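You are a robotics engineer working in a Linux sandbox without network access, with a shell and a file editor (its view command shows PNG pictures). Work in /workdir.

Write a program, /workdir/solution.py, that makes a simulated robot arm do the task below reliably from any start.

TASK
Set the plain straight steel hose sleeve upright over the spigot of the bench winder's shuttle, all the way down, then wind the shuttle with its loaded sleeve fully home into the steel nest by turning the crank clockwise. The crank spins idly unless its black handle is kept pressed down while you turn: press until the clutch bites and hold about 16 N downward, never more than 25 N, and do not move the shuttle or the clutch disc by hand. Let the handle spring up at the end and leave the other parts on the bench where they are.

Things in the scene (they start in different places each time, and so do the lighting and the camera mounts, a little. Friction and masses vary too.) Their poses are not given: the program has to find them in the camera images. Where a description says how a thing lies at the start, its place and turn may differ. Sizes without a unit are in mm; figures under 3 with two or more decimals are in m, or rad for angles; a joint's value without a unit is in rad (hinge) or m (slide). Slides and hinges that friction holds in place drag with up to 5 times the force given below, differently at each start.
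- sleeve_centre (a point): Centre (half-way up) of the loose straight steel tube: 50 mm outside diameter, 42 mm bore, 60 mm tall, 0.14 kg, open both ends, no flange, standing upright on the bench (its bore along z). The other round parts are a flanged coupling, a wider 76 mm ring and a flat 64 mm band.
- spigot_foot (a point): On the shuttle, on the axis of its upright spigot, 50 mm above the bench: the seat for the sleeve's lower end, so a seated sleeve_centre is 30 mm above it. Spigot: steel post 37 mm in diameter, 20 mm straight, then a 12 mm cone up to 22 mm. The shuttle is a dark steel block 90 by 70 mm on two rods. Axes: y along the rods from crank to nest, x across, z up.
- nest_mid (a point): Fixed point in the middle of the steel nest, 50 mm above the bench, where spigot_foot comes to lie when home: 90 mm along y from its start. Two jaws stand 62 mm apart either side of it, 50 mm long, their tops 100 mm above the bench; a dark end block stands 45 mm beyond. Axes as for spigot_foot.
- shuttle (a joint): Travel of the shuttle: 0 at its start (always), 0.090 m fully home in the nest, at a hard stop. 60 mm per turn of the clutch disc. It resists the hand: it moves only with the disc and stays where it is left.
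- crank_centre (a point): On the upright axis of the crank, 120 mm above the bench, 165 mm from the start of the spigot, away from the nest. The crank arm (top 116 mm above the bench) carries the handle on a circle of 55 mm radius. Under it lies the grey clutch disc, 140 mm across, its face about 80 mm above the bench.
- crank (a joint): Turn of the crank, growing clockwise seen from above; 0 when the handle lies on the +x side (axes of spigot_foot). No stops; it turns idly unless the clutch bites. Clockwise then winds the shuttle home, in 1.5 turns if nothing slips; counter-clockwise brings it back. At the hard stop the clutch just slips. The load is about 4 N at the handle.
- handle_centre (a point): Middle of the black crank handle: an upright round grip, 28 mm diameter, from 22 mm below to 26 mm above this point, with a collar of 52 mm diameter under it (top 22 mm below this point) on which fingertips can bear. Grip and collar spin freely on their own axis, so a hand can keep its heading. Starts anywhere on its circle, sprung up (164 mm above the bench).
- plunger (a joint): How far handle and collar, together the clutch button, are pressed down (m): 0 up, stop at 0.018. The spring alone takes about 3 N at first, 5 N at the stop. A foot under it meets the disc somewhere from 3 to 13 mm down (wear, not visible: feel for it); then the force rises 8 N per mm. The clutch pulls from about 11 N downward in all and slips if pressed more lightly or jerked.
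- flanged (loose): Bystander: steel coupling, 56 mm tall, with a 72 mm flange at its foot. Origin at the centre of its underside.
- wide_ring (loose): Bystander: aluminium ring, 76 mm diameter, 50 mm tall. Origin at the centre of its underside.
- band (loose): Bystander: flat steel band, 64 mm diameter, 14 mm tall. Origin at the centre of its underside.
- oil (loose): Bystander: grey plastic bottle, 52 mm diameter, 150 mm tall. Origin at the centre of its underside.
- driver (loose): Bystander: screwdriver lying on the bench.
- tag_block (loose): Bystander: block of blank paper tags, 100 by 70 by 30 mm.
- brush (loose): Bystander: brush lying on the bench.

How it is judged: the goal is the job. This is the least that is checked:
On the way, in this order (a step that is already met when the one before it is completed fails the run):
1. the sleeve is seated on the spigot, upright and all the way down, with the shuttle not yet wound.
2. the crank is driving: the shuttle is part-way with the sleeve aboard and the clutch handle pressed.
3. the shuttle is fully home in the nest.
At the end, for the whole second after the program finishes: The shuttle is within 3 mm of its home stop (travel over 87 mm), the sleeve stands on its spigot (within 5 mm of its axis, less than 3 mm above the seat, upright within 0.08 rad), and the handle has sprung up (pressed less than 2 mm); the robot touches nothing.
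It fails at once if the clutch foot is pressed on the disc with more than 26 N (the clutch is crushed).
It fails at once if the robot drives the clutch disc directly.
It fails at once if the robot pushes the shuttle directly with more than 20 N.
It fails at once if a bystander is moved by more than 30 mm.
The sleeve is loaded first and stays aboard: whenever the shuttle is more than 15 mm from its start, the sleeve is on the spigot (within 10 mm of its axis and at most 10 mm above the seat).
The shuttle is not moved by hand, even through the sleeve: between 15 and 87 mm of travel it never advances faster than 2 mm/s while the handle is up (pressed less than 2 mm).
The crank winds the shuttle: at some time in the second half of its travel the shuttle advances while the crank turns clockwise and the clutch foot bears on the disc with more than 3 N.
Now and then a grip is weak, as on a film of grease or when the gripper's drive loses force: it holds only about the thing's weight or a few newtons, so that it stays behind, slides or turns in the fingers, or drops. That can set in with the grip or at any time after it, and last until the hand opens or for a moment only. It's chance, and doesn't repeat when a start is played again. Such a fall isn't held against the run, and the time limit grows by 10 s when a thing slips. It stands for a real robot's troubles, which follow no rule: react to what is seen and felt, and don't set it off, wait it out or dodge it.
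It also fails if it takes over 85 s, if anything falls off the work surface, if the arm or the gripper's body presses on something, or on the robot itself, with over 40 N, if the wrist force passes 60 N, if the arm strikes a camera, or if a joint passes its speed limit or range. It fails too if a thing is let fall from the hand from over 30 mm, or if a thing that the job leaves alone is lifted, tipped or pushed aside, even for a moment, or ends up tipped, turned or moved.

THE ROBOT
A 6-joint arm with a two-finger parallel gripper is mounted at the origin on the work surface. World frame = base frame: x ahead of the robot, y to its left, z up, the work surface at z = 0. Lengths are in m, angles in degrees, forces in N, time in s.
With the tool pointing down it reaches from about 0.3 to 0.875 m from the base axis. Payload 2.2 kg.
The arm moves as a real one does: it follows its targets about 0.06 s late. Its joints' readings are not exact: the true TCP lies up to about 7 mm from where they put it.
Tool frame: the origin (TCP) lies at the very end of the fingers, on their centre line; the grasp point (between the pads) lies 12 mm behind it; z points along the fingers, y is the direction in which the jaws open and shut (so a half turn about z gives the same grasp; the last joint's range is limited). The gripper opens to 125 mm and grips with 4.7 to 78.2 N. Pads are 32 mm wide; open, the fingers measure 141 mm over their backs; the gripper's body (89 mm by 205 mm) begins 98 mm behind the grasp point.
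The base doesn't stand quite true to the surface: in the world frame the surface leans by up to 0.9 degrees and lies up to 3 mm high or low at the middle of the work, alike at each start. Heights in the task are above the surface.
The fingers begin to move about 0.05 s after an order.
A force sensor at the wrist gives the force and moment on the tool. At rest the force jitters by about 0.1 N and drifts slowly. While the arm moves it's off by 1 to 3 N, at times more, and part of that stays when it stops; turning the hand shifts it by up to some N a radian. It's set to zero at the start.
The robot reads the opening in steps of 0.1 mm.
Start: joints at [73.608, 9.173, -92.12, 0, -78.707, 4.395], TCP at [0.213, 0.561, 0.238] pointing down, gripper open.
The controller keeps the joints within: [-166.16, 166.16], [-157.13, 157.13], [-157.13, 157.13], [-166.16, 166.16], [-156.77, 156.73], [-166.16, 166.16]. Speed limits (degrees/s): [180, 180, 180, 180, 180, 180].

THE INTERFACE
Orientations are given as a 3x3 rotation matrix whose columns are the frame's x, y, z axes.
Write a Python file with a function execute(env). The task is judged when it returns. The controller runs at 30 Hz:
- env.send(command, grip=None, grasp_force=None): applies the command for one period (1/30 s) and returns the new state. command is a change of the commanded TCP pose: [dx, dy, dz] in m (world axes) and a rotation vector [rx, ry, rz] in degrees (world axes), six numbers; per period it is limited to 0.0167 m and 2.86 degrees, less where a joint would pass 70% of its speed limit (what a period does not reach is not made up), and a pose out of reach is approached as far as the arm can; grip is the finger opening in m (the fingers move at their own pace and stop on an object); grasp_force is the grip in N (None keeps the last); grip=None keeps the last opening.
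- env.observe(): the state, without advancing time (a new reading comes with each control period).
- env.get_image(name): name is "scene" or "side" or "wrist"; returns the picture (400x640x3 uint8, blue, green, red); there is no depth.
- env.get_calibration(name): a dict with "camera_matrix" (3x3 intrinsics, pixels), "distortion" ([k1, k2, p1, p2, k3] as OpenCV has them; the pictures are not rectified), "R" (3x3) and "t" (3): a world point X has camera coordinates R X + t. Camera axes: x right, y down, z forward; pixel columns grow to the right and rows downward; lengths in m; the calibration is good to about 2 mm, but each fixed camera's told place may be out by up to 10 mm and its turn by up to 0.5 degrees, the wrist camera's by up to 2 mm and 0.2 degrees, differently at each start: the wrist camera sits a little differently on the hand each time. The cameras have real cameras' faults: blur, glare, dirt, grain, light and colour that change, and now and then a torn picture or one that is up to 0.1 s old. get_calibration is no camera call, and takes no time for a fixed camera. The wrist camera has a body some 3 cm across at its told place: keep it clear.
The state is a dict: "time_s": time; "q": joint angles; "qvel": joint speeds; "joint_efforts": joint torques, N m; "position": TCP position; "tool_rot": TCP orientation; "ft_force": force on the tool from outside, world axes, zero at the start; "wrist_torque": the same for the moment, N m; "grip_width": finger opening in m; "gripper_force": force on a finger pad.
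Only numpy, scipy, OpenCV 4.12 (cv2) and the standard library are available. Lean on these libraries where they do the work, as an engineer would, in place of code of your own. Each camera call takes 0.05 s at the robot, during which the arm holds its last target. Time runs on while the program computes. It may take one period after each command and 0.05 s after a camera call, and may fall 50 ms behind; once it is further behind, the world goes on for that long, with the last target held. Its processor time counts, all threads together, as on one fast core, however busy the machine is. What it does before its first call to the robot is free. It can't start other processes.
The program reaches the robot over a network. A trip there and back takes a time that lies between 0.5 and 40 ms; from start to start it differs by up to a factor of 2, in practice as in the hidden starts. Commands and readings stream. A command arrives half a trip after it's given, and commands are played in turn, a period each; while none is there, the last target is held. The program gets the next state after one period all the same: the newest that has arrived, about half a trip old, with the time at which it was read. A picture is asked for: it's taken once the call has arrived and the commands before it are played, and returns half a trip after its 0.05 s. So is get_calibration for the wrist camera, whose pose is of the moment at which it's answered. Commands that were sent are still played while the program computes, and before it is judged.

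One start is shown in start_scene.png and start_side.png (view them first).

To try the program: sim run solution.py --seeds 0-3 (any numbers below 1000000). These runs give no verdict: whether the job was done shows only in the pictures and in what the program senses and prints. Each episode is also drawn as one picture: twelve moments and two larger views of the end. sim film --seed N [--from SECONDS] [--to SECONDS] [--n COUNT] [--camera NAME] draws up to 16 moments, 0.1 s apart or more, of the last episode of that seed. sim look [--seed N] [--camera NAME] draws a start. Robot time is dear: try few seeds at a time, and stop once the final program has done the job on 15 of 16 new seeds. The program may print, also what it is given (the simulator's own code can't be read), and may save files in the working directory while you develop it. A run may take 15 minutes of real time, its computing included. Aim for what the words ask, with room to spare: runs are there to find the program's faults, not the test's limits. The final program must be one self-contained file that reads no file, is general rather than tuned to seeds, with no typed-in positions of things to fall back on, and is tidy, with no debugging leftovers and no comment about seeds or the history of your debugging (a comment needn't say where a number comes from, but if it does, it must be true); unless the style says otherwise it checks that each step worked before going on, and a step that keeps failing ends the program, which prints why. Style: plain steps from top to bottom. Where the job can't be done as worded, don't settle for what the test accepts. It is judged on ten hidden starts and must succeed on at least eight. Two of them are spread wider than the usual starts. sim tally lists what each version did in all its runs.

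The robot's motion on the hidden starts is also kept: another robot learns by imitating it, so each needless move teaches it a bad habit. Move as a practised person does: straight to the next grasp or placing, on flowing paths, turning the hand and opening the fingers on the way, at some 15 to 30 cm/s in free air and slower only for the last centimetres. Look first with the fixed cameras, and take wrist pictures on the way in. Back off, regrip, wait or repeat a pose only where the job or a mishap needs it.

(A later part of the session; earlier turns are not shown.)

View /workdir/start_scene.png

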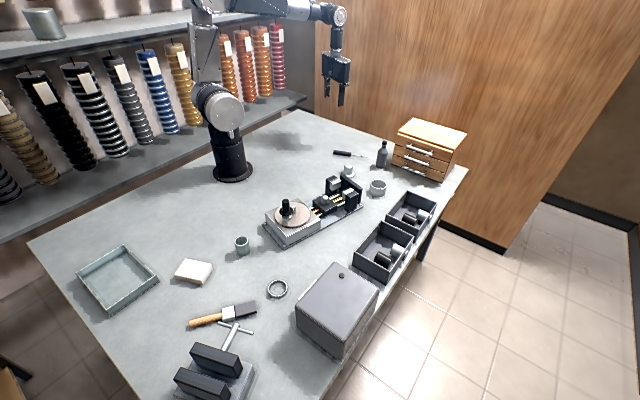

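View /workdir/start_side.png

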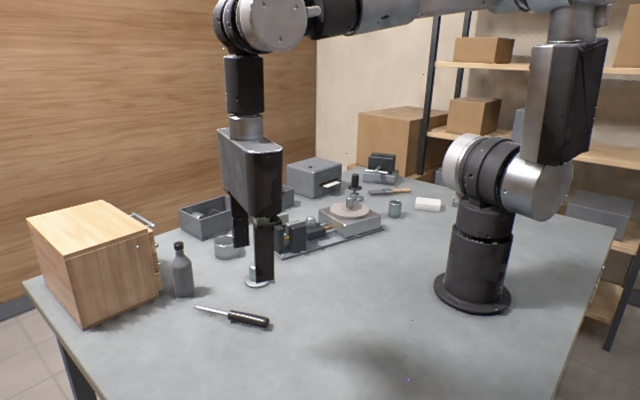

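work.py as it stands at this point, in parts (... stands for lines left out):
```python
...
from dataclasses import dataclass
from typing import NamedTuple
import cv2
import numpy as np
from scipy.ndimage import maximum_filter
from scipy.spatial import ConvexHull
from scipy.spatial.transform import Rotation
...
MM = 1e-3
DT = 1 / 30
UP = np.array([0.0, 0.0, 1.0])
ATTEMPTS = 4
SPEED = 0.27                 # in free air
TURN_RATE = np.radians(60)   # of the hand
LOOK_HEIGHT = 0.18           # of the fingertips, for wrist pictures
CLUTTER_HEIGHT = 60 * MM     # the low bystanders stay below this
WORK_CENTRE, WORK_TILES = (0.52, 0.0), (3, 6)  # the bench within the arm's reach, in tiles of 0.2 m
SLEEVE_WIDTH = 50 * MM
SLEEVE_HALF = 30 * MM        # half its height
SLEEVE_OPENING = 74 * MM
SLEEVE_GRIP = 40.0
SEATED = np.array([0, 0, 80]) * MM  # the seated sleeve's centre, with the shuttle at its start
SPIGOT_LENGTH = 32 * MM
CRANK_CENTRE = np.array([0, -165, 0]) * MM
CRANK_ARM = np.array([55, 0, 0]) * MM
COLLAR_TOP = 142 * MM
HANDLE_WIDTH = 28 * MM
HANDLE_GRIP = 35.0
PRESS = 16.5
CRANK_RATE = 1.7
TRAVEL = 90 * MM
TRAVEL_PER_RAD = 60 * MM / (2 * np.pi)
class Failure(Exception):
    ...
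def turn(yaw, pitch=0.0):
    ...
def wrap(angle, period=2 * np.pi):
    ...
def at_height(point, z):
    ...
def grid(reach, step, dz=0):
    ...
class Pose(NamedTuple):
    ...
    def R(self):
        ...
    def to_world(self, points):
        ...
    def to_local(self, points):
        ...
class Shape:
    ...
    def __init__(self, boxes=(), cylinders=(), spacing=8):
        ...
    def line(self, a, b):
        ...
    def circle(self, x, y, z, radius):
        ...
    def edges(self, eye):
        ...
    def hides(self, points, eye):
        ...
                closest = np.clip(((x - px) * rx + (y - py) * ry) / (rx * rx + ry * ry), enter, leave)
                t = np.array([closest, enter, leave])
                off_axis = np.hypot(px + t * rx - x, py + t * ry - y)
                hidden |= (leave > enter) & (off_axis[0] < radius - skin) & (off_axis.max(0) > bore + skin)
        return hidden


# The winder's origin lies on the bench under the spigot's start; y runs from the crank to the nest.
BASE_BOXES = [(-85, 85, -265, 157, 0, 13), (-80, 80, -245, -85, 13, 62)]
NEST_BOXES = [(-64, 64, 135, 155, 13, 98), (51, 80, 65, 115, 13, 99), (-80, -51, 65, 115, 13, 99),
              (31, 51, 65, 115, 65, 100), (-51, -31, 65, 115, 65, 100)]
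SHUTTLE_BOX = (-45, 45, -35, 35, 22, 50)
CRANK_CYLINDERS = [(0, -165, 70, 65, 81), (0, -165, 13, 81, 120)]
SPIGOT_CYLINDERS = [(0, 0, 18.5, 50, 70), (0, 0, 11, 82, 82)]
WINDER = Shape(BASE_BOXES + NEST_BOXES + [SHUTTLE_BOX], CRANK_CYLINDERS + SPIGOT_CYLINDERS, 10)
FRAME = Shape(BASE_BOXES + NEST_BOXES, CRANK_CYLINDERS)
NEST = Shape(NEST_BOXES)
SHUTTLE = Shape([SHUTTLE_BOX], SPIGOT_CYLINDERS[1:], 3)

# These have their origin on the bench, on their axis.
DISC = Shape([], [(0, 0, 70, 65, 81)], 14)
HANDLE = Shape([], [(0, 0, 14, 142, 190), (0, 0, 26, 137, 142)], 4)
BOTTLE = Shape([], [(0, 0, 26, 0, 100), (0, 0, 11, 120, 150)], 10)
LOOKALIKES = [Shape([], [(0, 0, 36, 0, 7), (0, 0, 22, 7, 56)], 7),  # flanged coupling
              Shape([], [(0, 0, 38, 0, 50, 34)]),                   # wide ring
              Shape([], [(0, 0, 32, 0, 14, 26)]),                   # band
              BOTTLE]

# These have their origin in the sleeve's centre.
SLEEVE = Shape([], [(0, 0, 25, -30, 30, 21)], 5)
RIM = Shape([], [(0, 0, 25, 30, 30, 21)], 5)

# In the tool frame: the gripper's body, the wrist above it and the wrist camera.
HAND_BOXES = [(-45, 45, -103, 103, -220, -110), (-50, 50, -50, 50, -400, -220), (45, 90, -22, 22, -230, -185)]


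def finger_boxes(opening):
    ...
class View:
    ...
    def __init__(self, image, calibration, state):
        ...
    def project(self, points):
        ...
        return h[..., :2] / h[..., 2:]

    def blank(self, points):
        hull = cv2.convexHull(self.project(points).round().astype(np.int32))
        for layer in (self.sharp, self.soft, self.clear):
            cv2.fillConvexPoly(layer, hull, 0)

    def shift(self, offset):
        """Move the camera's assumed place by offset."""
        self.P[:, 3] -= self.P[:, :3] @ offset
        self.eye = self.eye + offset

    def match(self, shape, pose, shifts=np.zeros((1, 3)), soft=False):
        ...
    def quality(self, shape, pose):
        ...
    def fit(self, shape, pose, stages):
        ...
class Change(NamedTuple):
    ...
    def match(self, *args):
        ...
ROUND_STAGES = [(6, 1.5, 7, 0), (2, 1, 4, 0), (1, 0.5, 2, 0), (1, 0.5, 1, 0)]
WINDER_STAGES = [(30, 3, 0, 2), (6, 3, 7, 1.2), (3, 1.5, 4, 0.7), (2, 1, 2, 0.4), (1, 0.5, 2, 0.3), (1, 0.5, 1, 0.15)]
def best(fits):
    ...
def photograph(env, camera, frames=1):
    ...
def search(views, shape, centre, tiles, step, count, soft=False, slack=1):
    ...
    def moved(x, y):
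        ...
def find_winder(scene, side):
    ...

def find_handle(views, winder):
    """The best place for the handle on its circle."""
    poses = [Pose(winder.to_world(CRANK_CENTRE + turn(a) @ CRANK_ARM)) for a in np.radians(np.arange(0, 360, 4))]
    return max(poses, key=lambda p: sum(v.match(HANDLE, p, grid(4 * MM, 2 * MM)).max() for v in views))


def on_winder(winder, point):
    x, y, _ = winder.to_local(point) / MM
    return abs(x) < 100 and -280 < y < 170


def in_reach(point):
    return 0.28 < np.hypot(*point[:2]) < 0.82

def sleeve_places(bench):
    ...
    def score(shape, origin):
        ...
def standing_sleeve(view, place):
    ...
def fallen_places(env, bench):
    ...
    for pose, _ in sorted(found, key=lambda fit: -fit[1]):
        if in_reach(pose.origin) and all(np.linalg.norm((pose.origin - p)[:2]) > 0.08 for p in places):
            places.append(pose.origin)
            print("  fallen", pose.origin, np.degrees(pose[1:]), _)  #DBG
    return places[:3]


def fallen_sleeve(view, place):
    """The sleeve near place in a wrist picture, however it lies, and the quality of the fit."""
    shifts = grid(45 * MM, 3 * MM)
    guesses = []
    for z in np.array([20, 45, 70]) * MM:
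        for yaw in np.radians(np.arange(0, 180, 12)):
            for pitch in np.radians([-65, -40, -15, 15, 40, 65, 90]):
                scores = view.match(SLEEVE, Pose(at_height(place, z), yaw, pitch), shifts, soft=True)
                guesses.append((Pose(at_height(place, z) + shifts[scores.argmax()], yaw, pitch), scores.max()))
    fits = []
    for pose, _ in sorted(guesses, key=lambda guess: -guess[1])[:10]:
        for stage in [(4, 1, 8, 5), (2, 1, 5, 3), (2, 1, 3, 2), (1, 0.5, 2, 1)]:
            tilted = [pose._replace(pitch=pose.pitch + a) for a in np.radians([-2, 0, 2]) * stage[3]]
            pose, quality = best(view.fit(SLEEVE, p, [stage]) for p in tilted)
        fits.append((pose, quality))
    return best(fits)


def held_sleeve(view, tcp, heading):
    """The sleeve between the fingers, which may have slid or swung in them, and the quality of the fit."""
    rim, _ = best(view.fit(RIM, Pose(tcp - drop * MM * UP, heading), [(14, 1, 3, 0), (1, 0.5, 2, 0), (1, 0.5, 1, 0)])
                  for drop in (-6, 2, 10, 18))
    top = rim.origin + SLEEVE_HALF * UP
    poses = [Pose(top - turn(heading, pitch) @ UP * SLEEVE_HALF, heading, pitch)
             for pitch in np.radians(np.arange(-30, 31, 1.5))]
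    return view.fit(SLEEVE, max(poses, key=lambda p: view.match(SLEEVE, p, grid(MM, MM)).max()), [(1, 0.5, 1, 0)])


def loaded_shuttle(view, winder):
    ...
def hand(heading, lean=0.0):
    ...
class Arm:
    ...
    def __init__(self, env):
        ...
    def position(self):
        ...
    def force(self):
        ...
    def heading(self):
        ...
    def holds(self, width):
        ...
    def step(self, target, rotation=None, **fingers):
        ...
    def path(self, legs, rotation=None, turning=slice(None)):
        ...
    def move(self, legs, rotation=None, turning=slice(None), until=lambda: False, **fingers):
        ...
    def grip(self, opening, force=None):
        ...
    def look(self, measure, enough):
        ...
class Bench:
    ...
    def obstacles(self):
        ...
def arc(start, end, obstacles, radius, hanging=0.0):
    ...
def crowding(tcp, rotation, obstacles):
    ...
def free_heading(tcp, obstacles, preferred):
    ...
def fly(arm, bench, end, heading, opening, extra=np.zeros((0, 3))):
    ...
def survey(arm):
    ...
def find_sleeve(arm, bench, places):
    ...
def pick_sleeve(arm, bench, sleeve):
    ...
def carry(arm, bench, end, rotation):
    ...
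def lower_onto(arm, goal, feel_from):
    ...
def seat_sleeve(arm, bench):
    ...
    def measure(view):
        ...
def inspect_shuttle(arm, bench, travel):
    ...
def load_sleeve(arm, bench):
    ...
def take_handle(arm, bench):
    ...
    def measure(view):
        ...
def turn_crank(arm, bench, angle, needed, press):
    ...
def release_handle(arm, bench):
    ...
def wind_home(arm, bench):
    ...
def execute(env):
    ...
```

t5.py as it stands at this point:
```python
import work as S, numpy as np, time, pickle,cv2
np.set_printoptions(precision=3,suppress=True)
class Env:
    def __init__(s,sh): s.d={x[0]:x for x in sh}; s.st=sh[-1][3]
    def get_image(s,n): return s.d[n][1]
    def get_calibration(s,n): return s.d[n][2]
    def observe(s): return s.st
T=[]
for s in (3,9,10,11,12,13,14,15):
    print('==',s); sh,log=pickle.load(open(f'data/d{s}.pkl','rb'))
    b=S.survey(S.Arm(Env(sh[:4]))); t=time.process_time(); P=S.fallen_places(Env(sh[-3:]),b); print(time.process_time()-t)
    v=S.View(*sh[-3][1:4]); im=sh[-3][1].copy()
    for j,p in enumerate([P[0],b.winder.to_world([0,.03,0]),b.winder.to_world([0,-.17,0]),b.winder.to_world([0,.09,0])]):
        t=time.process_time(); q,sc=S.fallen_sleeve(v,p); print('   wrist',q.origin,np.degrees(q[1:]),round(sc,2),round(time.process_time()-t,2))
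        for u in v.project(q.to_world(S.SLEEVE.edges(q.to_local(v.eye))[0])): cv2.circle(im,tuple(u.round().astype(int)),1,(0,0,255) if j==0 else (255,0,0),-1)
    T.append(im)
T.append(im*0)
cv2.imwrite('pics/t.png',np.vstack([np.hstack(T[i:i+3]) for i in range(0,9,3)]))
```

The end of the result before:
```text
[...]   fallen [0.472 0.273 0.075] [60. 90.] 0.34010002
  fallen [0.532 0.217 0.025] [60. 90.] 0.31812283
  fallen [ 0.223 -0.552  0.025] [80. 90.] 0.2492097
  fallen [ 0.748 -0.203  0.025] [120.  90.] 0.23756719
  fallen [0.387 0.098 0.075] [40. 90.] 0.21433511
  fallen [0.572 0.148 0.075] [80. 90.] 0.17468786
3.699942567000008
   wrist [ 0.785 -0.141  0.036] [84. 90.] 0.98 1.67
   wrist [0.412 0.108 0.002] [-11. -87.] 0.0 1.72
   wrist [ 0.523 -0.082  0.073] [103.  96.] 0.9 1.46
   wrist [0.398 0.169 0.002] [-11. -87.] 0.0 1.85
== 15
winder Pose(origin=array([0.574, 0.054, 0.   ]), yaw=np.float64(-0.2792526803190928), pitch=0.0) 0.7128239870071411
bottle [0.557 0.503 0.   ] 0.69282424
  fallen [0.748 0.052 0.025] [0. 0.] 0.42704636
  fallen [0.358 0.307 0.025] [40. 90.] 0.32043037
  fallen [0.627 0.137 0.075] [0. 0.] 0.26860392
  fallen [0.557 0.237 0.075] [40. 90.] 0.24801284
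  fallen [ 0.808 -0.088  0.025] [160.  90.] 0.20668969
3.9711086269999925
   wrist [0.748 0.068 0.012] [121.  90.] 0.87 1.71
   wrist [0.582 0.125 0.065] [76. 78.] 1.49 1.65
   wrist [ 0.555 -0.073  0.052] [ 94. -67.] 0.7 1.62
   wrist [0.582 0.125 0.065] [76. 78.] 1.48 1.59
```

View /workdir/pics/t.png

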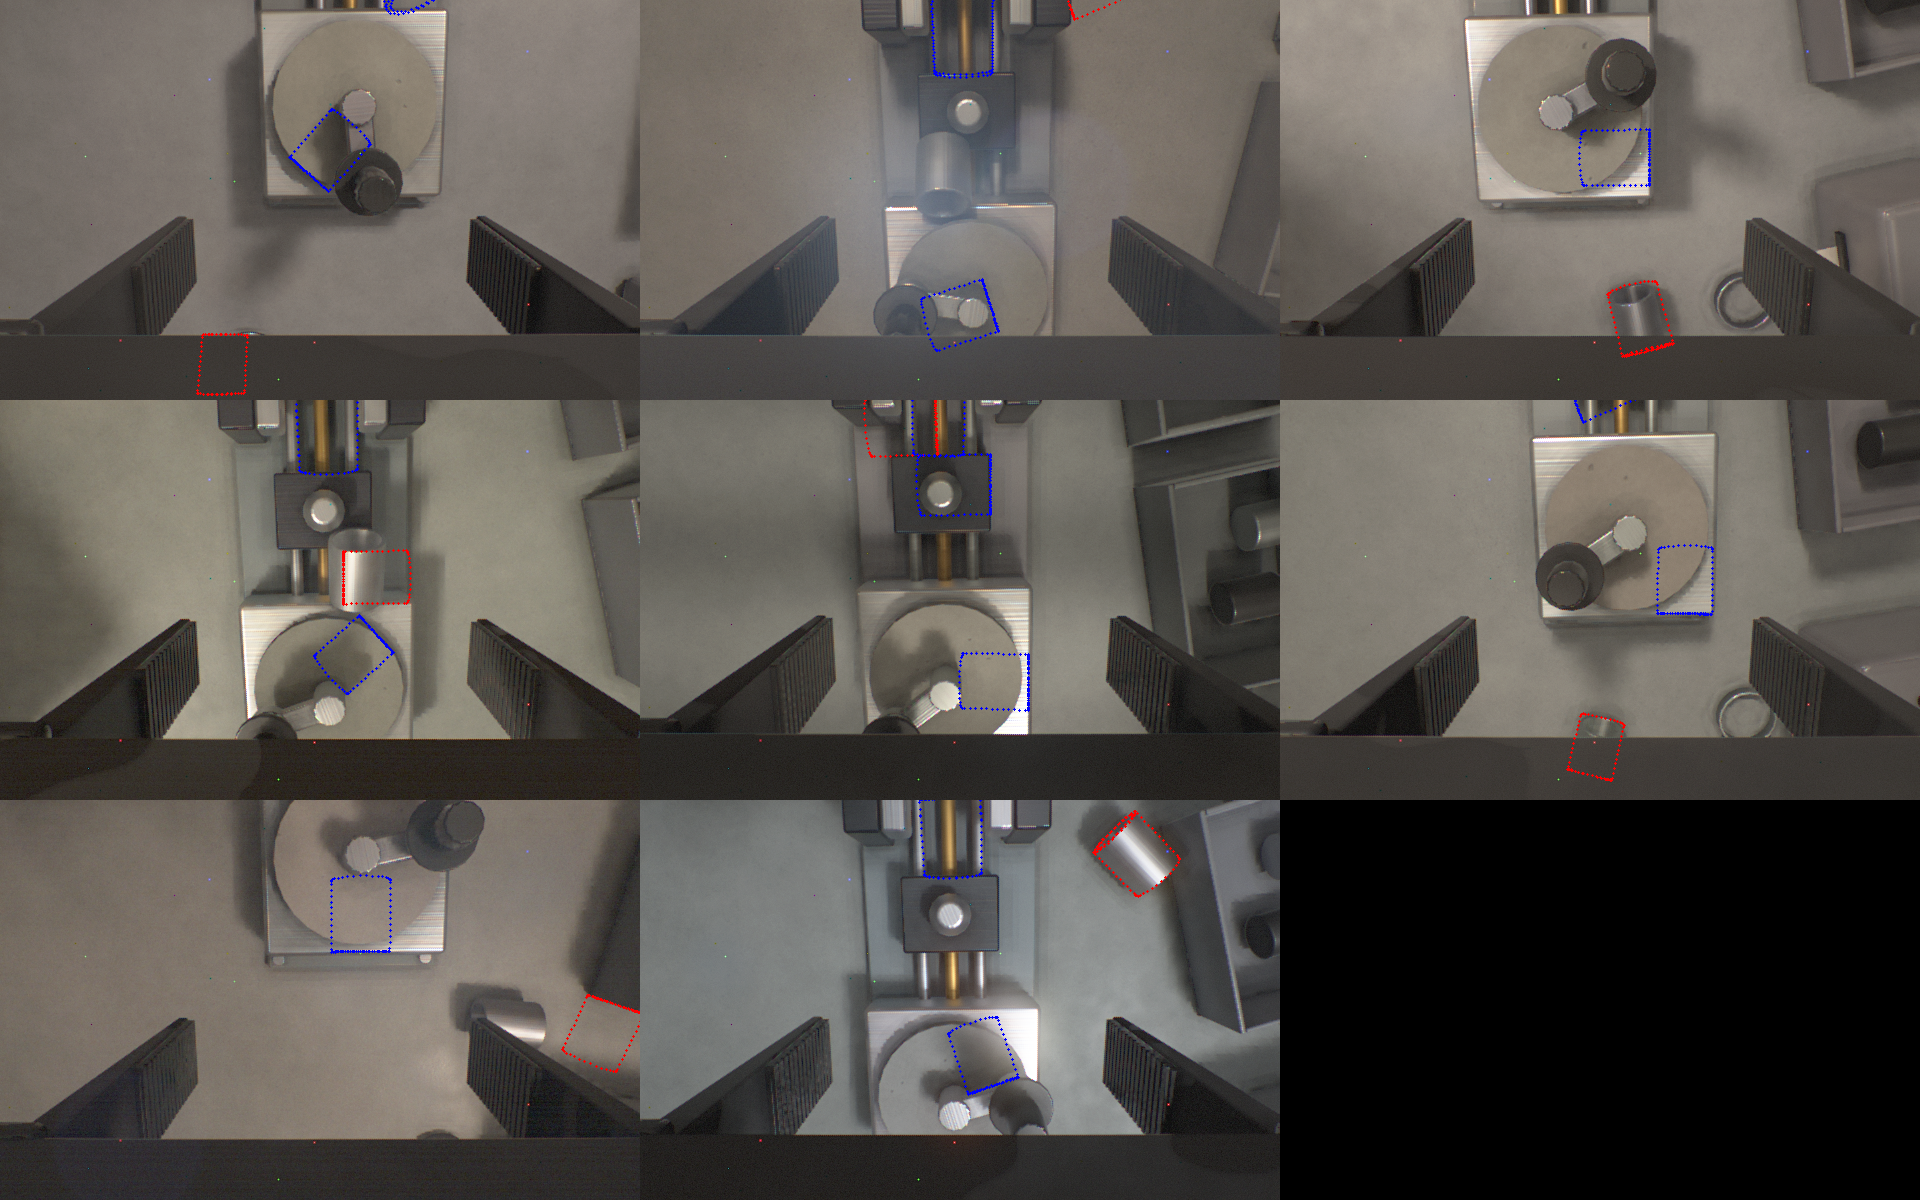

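```bash
cd /workdir; python3 - <<'E'
s=open('work.py').read()
s=s.replace('''    def shift(self, offset):''','''    def erase(self, shape, pose):
        """Take the edges of a known thing out of the picture, but not the edges that cross them."""
        points, tangents = shape.edges(pose.to_local(self.eye))
        starts, ends = (self.project(pose.to_world(points + k * shape.spacing * tangents)) for k in (-0.6, 0.6))
        known = np.zeros_like(self.sharp)
        for start, end in zip(starts, ends):
            angle = 2 * np.arctan2(*(end - start)[::-1])
            cv2.line(known, start.round().astype(int), end.round().astype(int), (-np.cos(angle), -np.sin(angle)), 5)
        self.sharp -= known * (known * self.sharp).sum(2, keepdims=True).clip(0)
        self.soft = cv2.GaussianBlur(self.sharp, (0, 0), 1.5)

    def shift(self, offset):''',1)
s=s.replace('''FRAME = Shape(''','''WINDER_WITH_RODS = Shape(BASE_BOXES + NEST_BOXES + [SHUTTLE_BOX] + [(x - 5, x + 5, -85, 135, 29, 35) for x in (-27, 0, 27)],
                         CRANK_CYLINDERS + SPIGOT_CYLINDERS, 4)
FRAME = Shape(''',1)
a=s.index('def fallen_sleeve'); b=s.index('def held_sleeve')
s=s[:a]+'''def fallen_sleeve(view, place, bench):
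    """The sleeve near place in a wrist picture, lying on the bench or cocked on the winder, and the fit's quality."""
    winder, quality = view.fit(WINDER, bench.winder, WINDER_STAGES)
    if quality > 0.4:
        view.erase(WINDER_WITH_RODS, winder)
        view.blank(bench.handle.to_world(HANDLE.points * [1.2, 1.2, 1]))
    shifts = grid(60 * MM, 3 * MM)
    raised = np.array([on_winder(bench.winder, place + shift, -15 * MM) for shift in shifts])
    attitudes = [(20, 90, shifts[~raised])]
    attitudes += [(z, pitch, shifts[raised]) for z in (55, 80) for pitch in (-65, -40, -15, 15, 40, 65, 90)]
    guesses = []
    for z, pitch, spots in attitudes:
        for yaw in np.radians(np.arange(0, 180, 12)) if len(spots) else []:
            pose = Pose(at_height(place, z * MM), yaw, np.radians(pitch))
            scores = view.match(SLEEVE, pose, spots, soft=True)
            guesses.append((pose._replace(origin=pose.origin + spots[scores.argmax()]), scores.max()))
    fits = []
    for pose, _ in sorted(guesses, key=lambda guess: -guess[1])[:12]:
        tilts = np.radians([-2, 0, 2] if pose.origin[2] > 40 * MM else [0])
        for stage in [(4, 1, 5, 5), (2, 1, 3, 3), (2, 1, 2, 2), (1, 0.5, 1, 1)]:
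            pose, _ = best(view.fit(SLEEVE, pose._replace(pitch=pose.pitch + a * stage[3]), [stage]) for a in tilts)
        fits.append((pose, view.match(SLEEVE, pose)[0]))
    return best(fits)


'''+s[b:]
s=s.replace('''def on_winder(winder, point):
    x, y, _ = winder.to_local(point) / MM
    return abs(x) < 100 and -280 < y < 170''','''def on_winder(winder, point, margin=15 * MM):
    (x0, x1), (y0, y1), _ = WINDER.boxes[0]
    x, y, _ = winder.to_local(point)
    return x0 - margin < x < x1 + margin and y0 - margin < y < y1 + margin''')
s=s.replace("place + shift, -15 * MM)","place + shift, 0)")
open('work.py','w').write(s)
t=open('t5.py').read()
t=t.replace("P=S.fallen_places(Env(sh[-3:]),b)","P=[np.array({14:[.7,-.12,0],15:[.748,.052,0],10:[.573,-.312,0]}.get(s,[.4,0,0]))]").replace("[0,.03,0]","[0,-.05,0]").replace("q,sc=S.fallen_sleeve(v,p)","v=S.View(*sh[-3][1:4]); q,sc=S.fallen_sleeve(v,p,b)")
open('t5.py','w').write(t)
E
python3 t5.py | grep -v -e winder -e bottle
```

View /workdir/pics/t.png

```text
== 3
2.5659999999927408e-05
   wrist [ 0.41  -0.04   0.046] [143.  92.] 0.59 1.32
   wrist [0.401 0.006 0.069] [ -3. 100.] 0.41 1.48
   wrist [ 0.458 -0.077  0.044] [146.  90.] 0.53 1.74
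   wrist [0.388 0.13  0.044] [-11. -87.] 0.0 2.55
== 9
3.743999999983316e-05
   wrist [ 0.454 -0.037  0.07 ] [ 11. 100.] 0.67 1.52
   wrist [ 0.455 -0.036  0.075] [ 11. 100.] 0.66 2.17
   wrist [ 0.579 -0.155  0.069] [14. 78.] 0.5 2.28
   wrist [0.492 0.072 0.051] [ 9. 84.] 0.65 2.52
== 10
4.837000000179614e-05
   wrist [ 0.563 -0.314  0.016] [90. 90.] 0.63 0.58
   wrist [0.566 0.015 0.064] [169.  82.] 0.3 2.52
   wrist [ 0.538 -0.142  0.076] [ 78. 104.] 0.68 2.32
   wrist [0.635 0.227 0.009] [-11.  90.] 0.0 1.97
== 11
2.4540000001849194e-05
   wrist [0.461 0.015 0.051] [ 89. -67.] 0.53 1.7
   wrist [0.558 0.083 0.069] [167.  92.] 0.73 2.24
   wrist [0.522 0.029 0.087] [23. 94.] 0.53 2.14
   wrist [0.593 0.216 0.047] [164.  92.] 0.63 2.18
== 12
2.7009999996607803e-05
   wrist [ 0.335 -0.049  0.021] [114.  90.] 0.79 0.59
   wrist [0.581 0.065 0.044] [170.  92.] 0.57 2.21
   wrist [ 0.545 -0.028  0.052] [ 4. 96.] 0.53 2.11
   wrist [0.611 0.176 0.044] [169.  84.] 0.76 2.27
== 13
3.6330000000361906e-05
   wrist [ 0.436 -0.065  0.016] [102.  90.] 0.09 0.47
   wrist [ 0.567 -0.031  0.078] [173.  82.] 0.66 2.25
   wrist [ 0.556 -0.042  0.051] [82. 84.] 0.73 2.19
   wrist [0.696 0.221 0.009] [-11.  90.] 0.0 1.9
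== 14
2.133000000270613e-05
   wrist [ 0.676 -0.148  0.009] [ 5. 90.] 0.48 0.39
   wrist [0.461 0.014 0.046] [12. 96.] 0.21 2.09
   wrist [ 0.445 -0.083  0.077] [ 12. 100.] 0.51 1.94
   wrist [0.384 0.27  0.009] [-11.  90.] 0.0 1.65
== 15
1.7060000004676112e-05
   wrist [0.748 0.068 0.012] [121.  90.] 0.87 0.46
   wrist [0.537 0.072 0.049] [162.  80.] 0.74 1.91
   wrist [ 0.552 -0.074  0.048] [ 94. -67.] 0.64 1.93
   wrist [0.542 0.142 0.074] [166.  88.] 0.8 2.03
```

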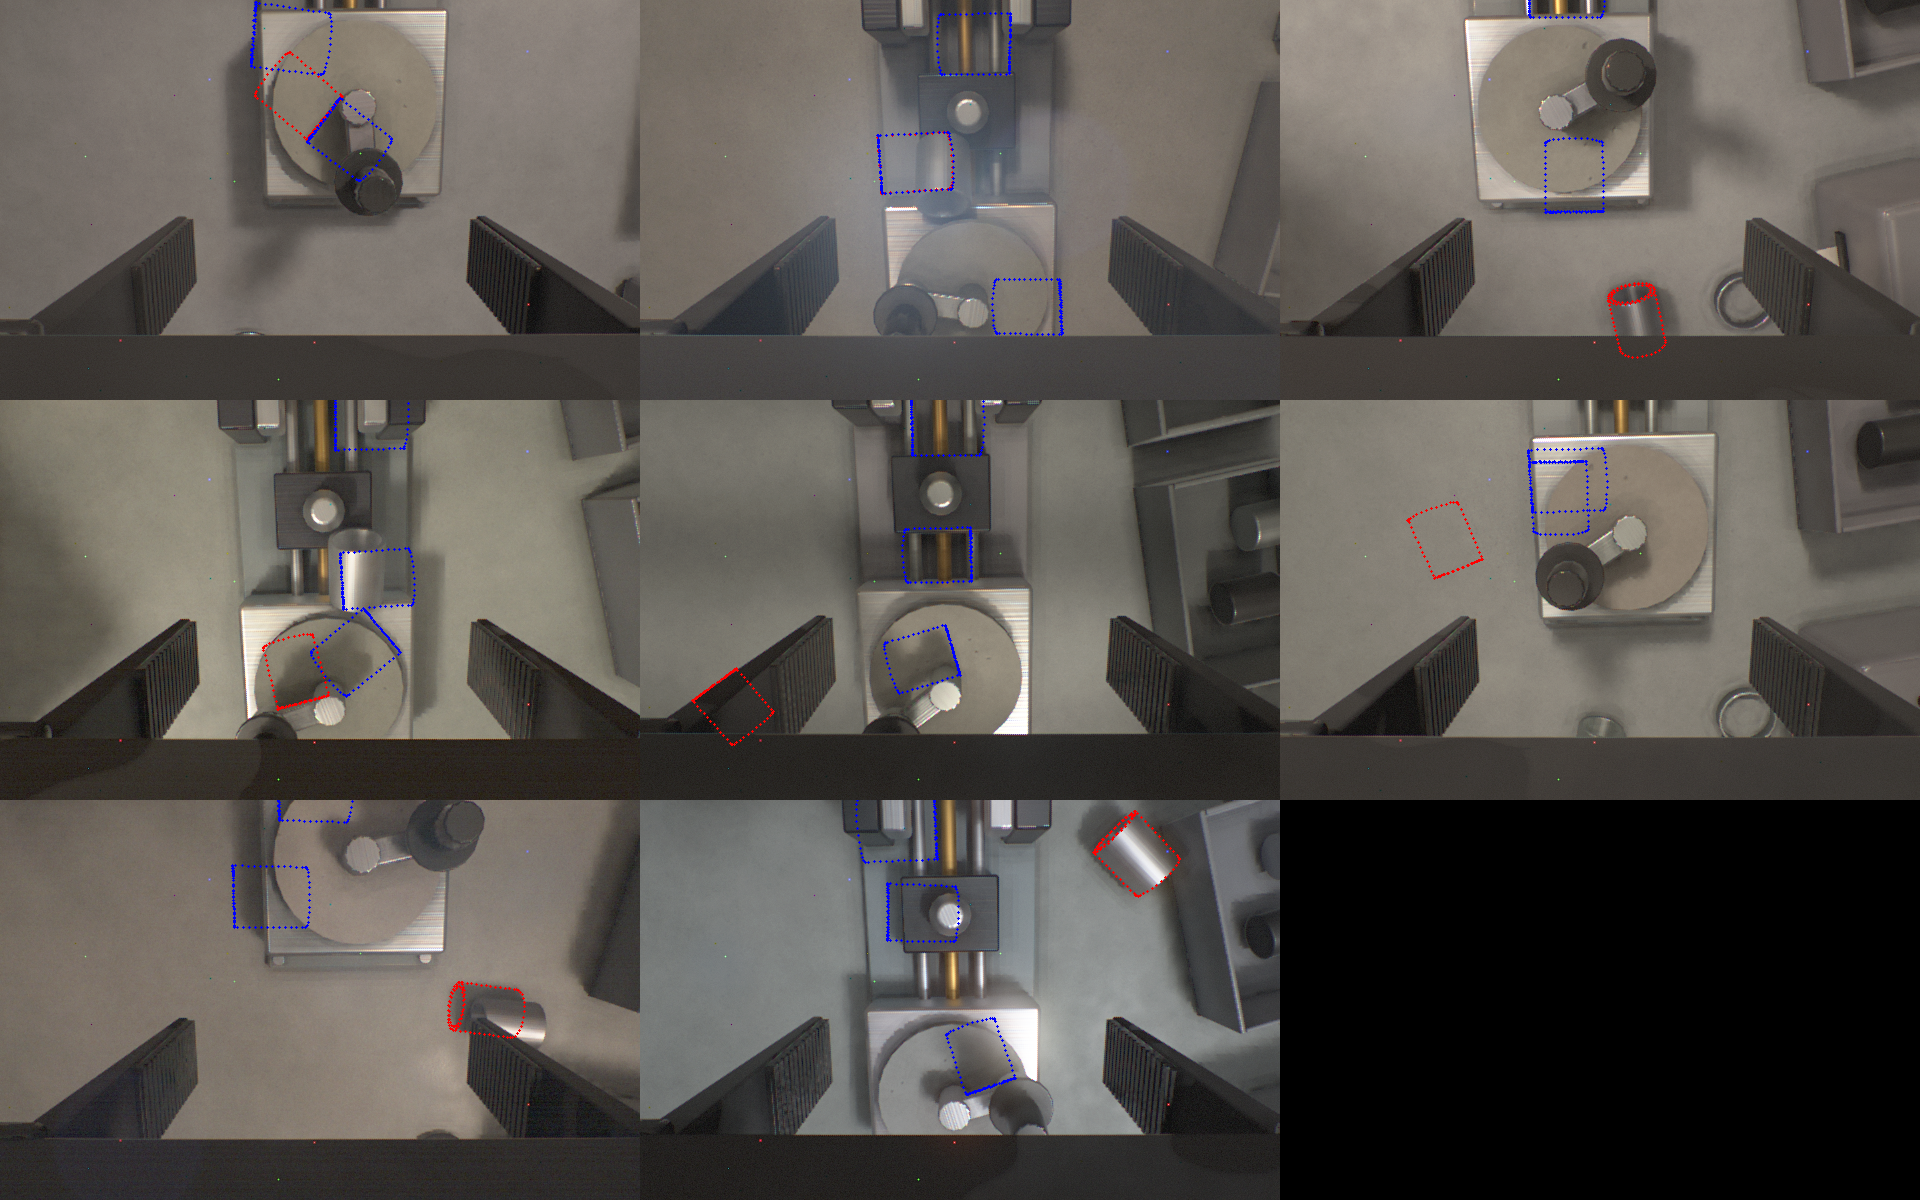

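```bash
cd /workdir; python3 - <<'E'
s=open('work.py').read()
s=s.replace('''# The winder's origin''','''class Outline(Shape):
    """A single cylinder, of which only the outline counts, so that an end seen edge-on is not counted twice."""

    def edges(self, eye):
        points, tangents = super().edges(eye)
        _, _, radius, z0, z1, _ = self.cylinders[0]
        near_side = points[:, :2] @ eye[:2] > radius ** 2 + 1e-6
        end_in_sight = (points[:, 2] == z1) & (eye[2] > z1) | (points[:, 2] == z0) & (eye[2] < z0)
        keep = ~(near_side & end_in_sight)
        return points[keep], tangents[keep]


# The winder's origin''',1)
s=s.replace("RIM = Shape(","TUBE = Outline([], [(0, 0, 25, -30, 30)], 4)\nRIM = Shape(")
a=s.index('def fallen_sleeve'); b=s.index('def held_sleeve')
s=s[:a]+s[a:b].replace('SLEEVE,','TUBE,')+s[b:]
open('work.py','w').write(s)
E
sed -i 's/S.SLEEVE.edges/S.TUBE.edges/' t5.py; python3 t5.py | grep -v -e winder -e bottle
```

View /workdir/pics/t.png

```text
== 3
2.6599999999987745e-05
   wrist [ 0.458 -0.067  0.061] [55. 33.] 0.47 1.78
   wrist [ 0.424 -0.008  0.054] [26. 23.] 0.34 2.09
   wrist [ 0.473 -0.112  0.057] [76. 15.] 0.58 1.96
   wrist [0.388 0.13  0.044] [-11. -87.] 0.0 2.32
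== 9
3.507000000091409e-05
   wrist [ 0.454 -0.037  0.071] [ 10. 100.] 0.61 1.77
   wrist [ 0.481 -0.046  0.057] [102. -42.] 0.75 2.19
   wrist [ 0.493 -0.096  0.054] [95. 81.] 0.39 2.13
   wrist [0.493 0.073 0.087] [100.  86.] 0.61 2.21
== 10
2.9070000000075424e-05
   wrist [ 0.563 -0.315  0.012] [91. 90.] 0.58 0.58
   wrist [0.568 0.013 0.073] [169.  80.] 0.31 2.12
   wrist [ 0.57  -0.088  0.053] [ 24. -27.] 0.5 1.82
   wrist [0.635 0.227 0.009] [-11.  90.] 0.0 1.67
== 11
3.2080000000433984e-05
   wrist [ 0.418 -0.037  0.075] [76. 28.] 0.53 1.44
   wrist [0.544 0.092 0.052] [77. 59.] 0.76 2.0
   wrist [0.496 0.022 0.09 ] [16. 63.] 0.5 2.03
   wrist [0.561 0.212 0.046] [73. 79.] 0.51 2.08
== 12
1.837899999657111e-05
   wrist [ 0.328 -0.052  0.014] [115.  90.] 0.42 0.55
   wrist [0.625 0.051 0.073] [ 80. -13.] 0.46 1.99
   wrist [ 0.603 -0.003  0.091] [139.  -9.] 0.46 1.93
   wrist [0.612 0.176 0.044] [168.  88.] 0.53 1.84
== 13
3.3250999997846975e-05
   wrist [ 0.445 -0.037  0.029] [154.  90.] 0.12 0.4
   wrist [0.619 0.025 0.054] [-9. 84.] 0.52 1.62
   wrist [ 0.625 -0.15   0.046] [ 1. 63.] 0.47 1.6
   wrist [0.696 0.221 0.009] [-11.  90.] 0.0 1.52
== 14
2.664999999524298e-05
   wrist [ 0.676 -0.147  0.009] [ 6. 90.] 0.59 0.58
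   wrist [0.468 0.012 0.062] [10. 77.] 0.2 2.05
   wrist [ 0.506 -0.019  0.051] [128. -34.] 0.38 1.81
   wrist [0.384 0.27  0.009] [-11.  90.] 0.0 1.51
== 15
2.7989999999533666e-05
   wrist [0.749 0.067 0.01 ] [121.  90.] 0.95 0.6
   wrist [ 0.502 -0.043  0.074] [25. 38.] 0.53 1.77
   wrist [ 0.572 -0.119  0.084] [77. 28.] 0.59 3.85
   wrist [0.593 0.126 0.046] [ 76. -75.] 0.62 3.5
```

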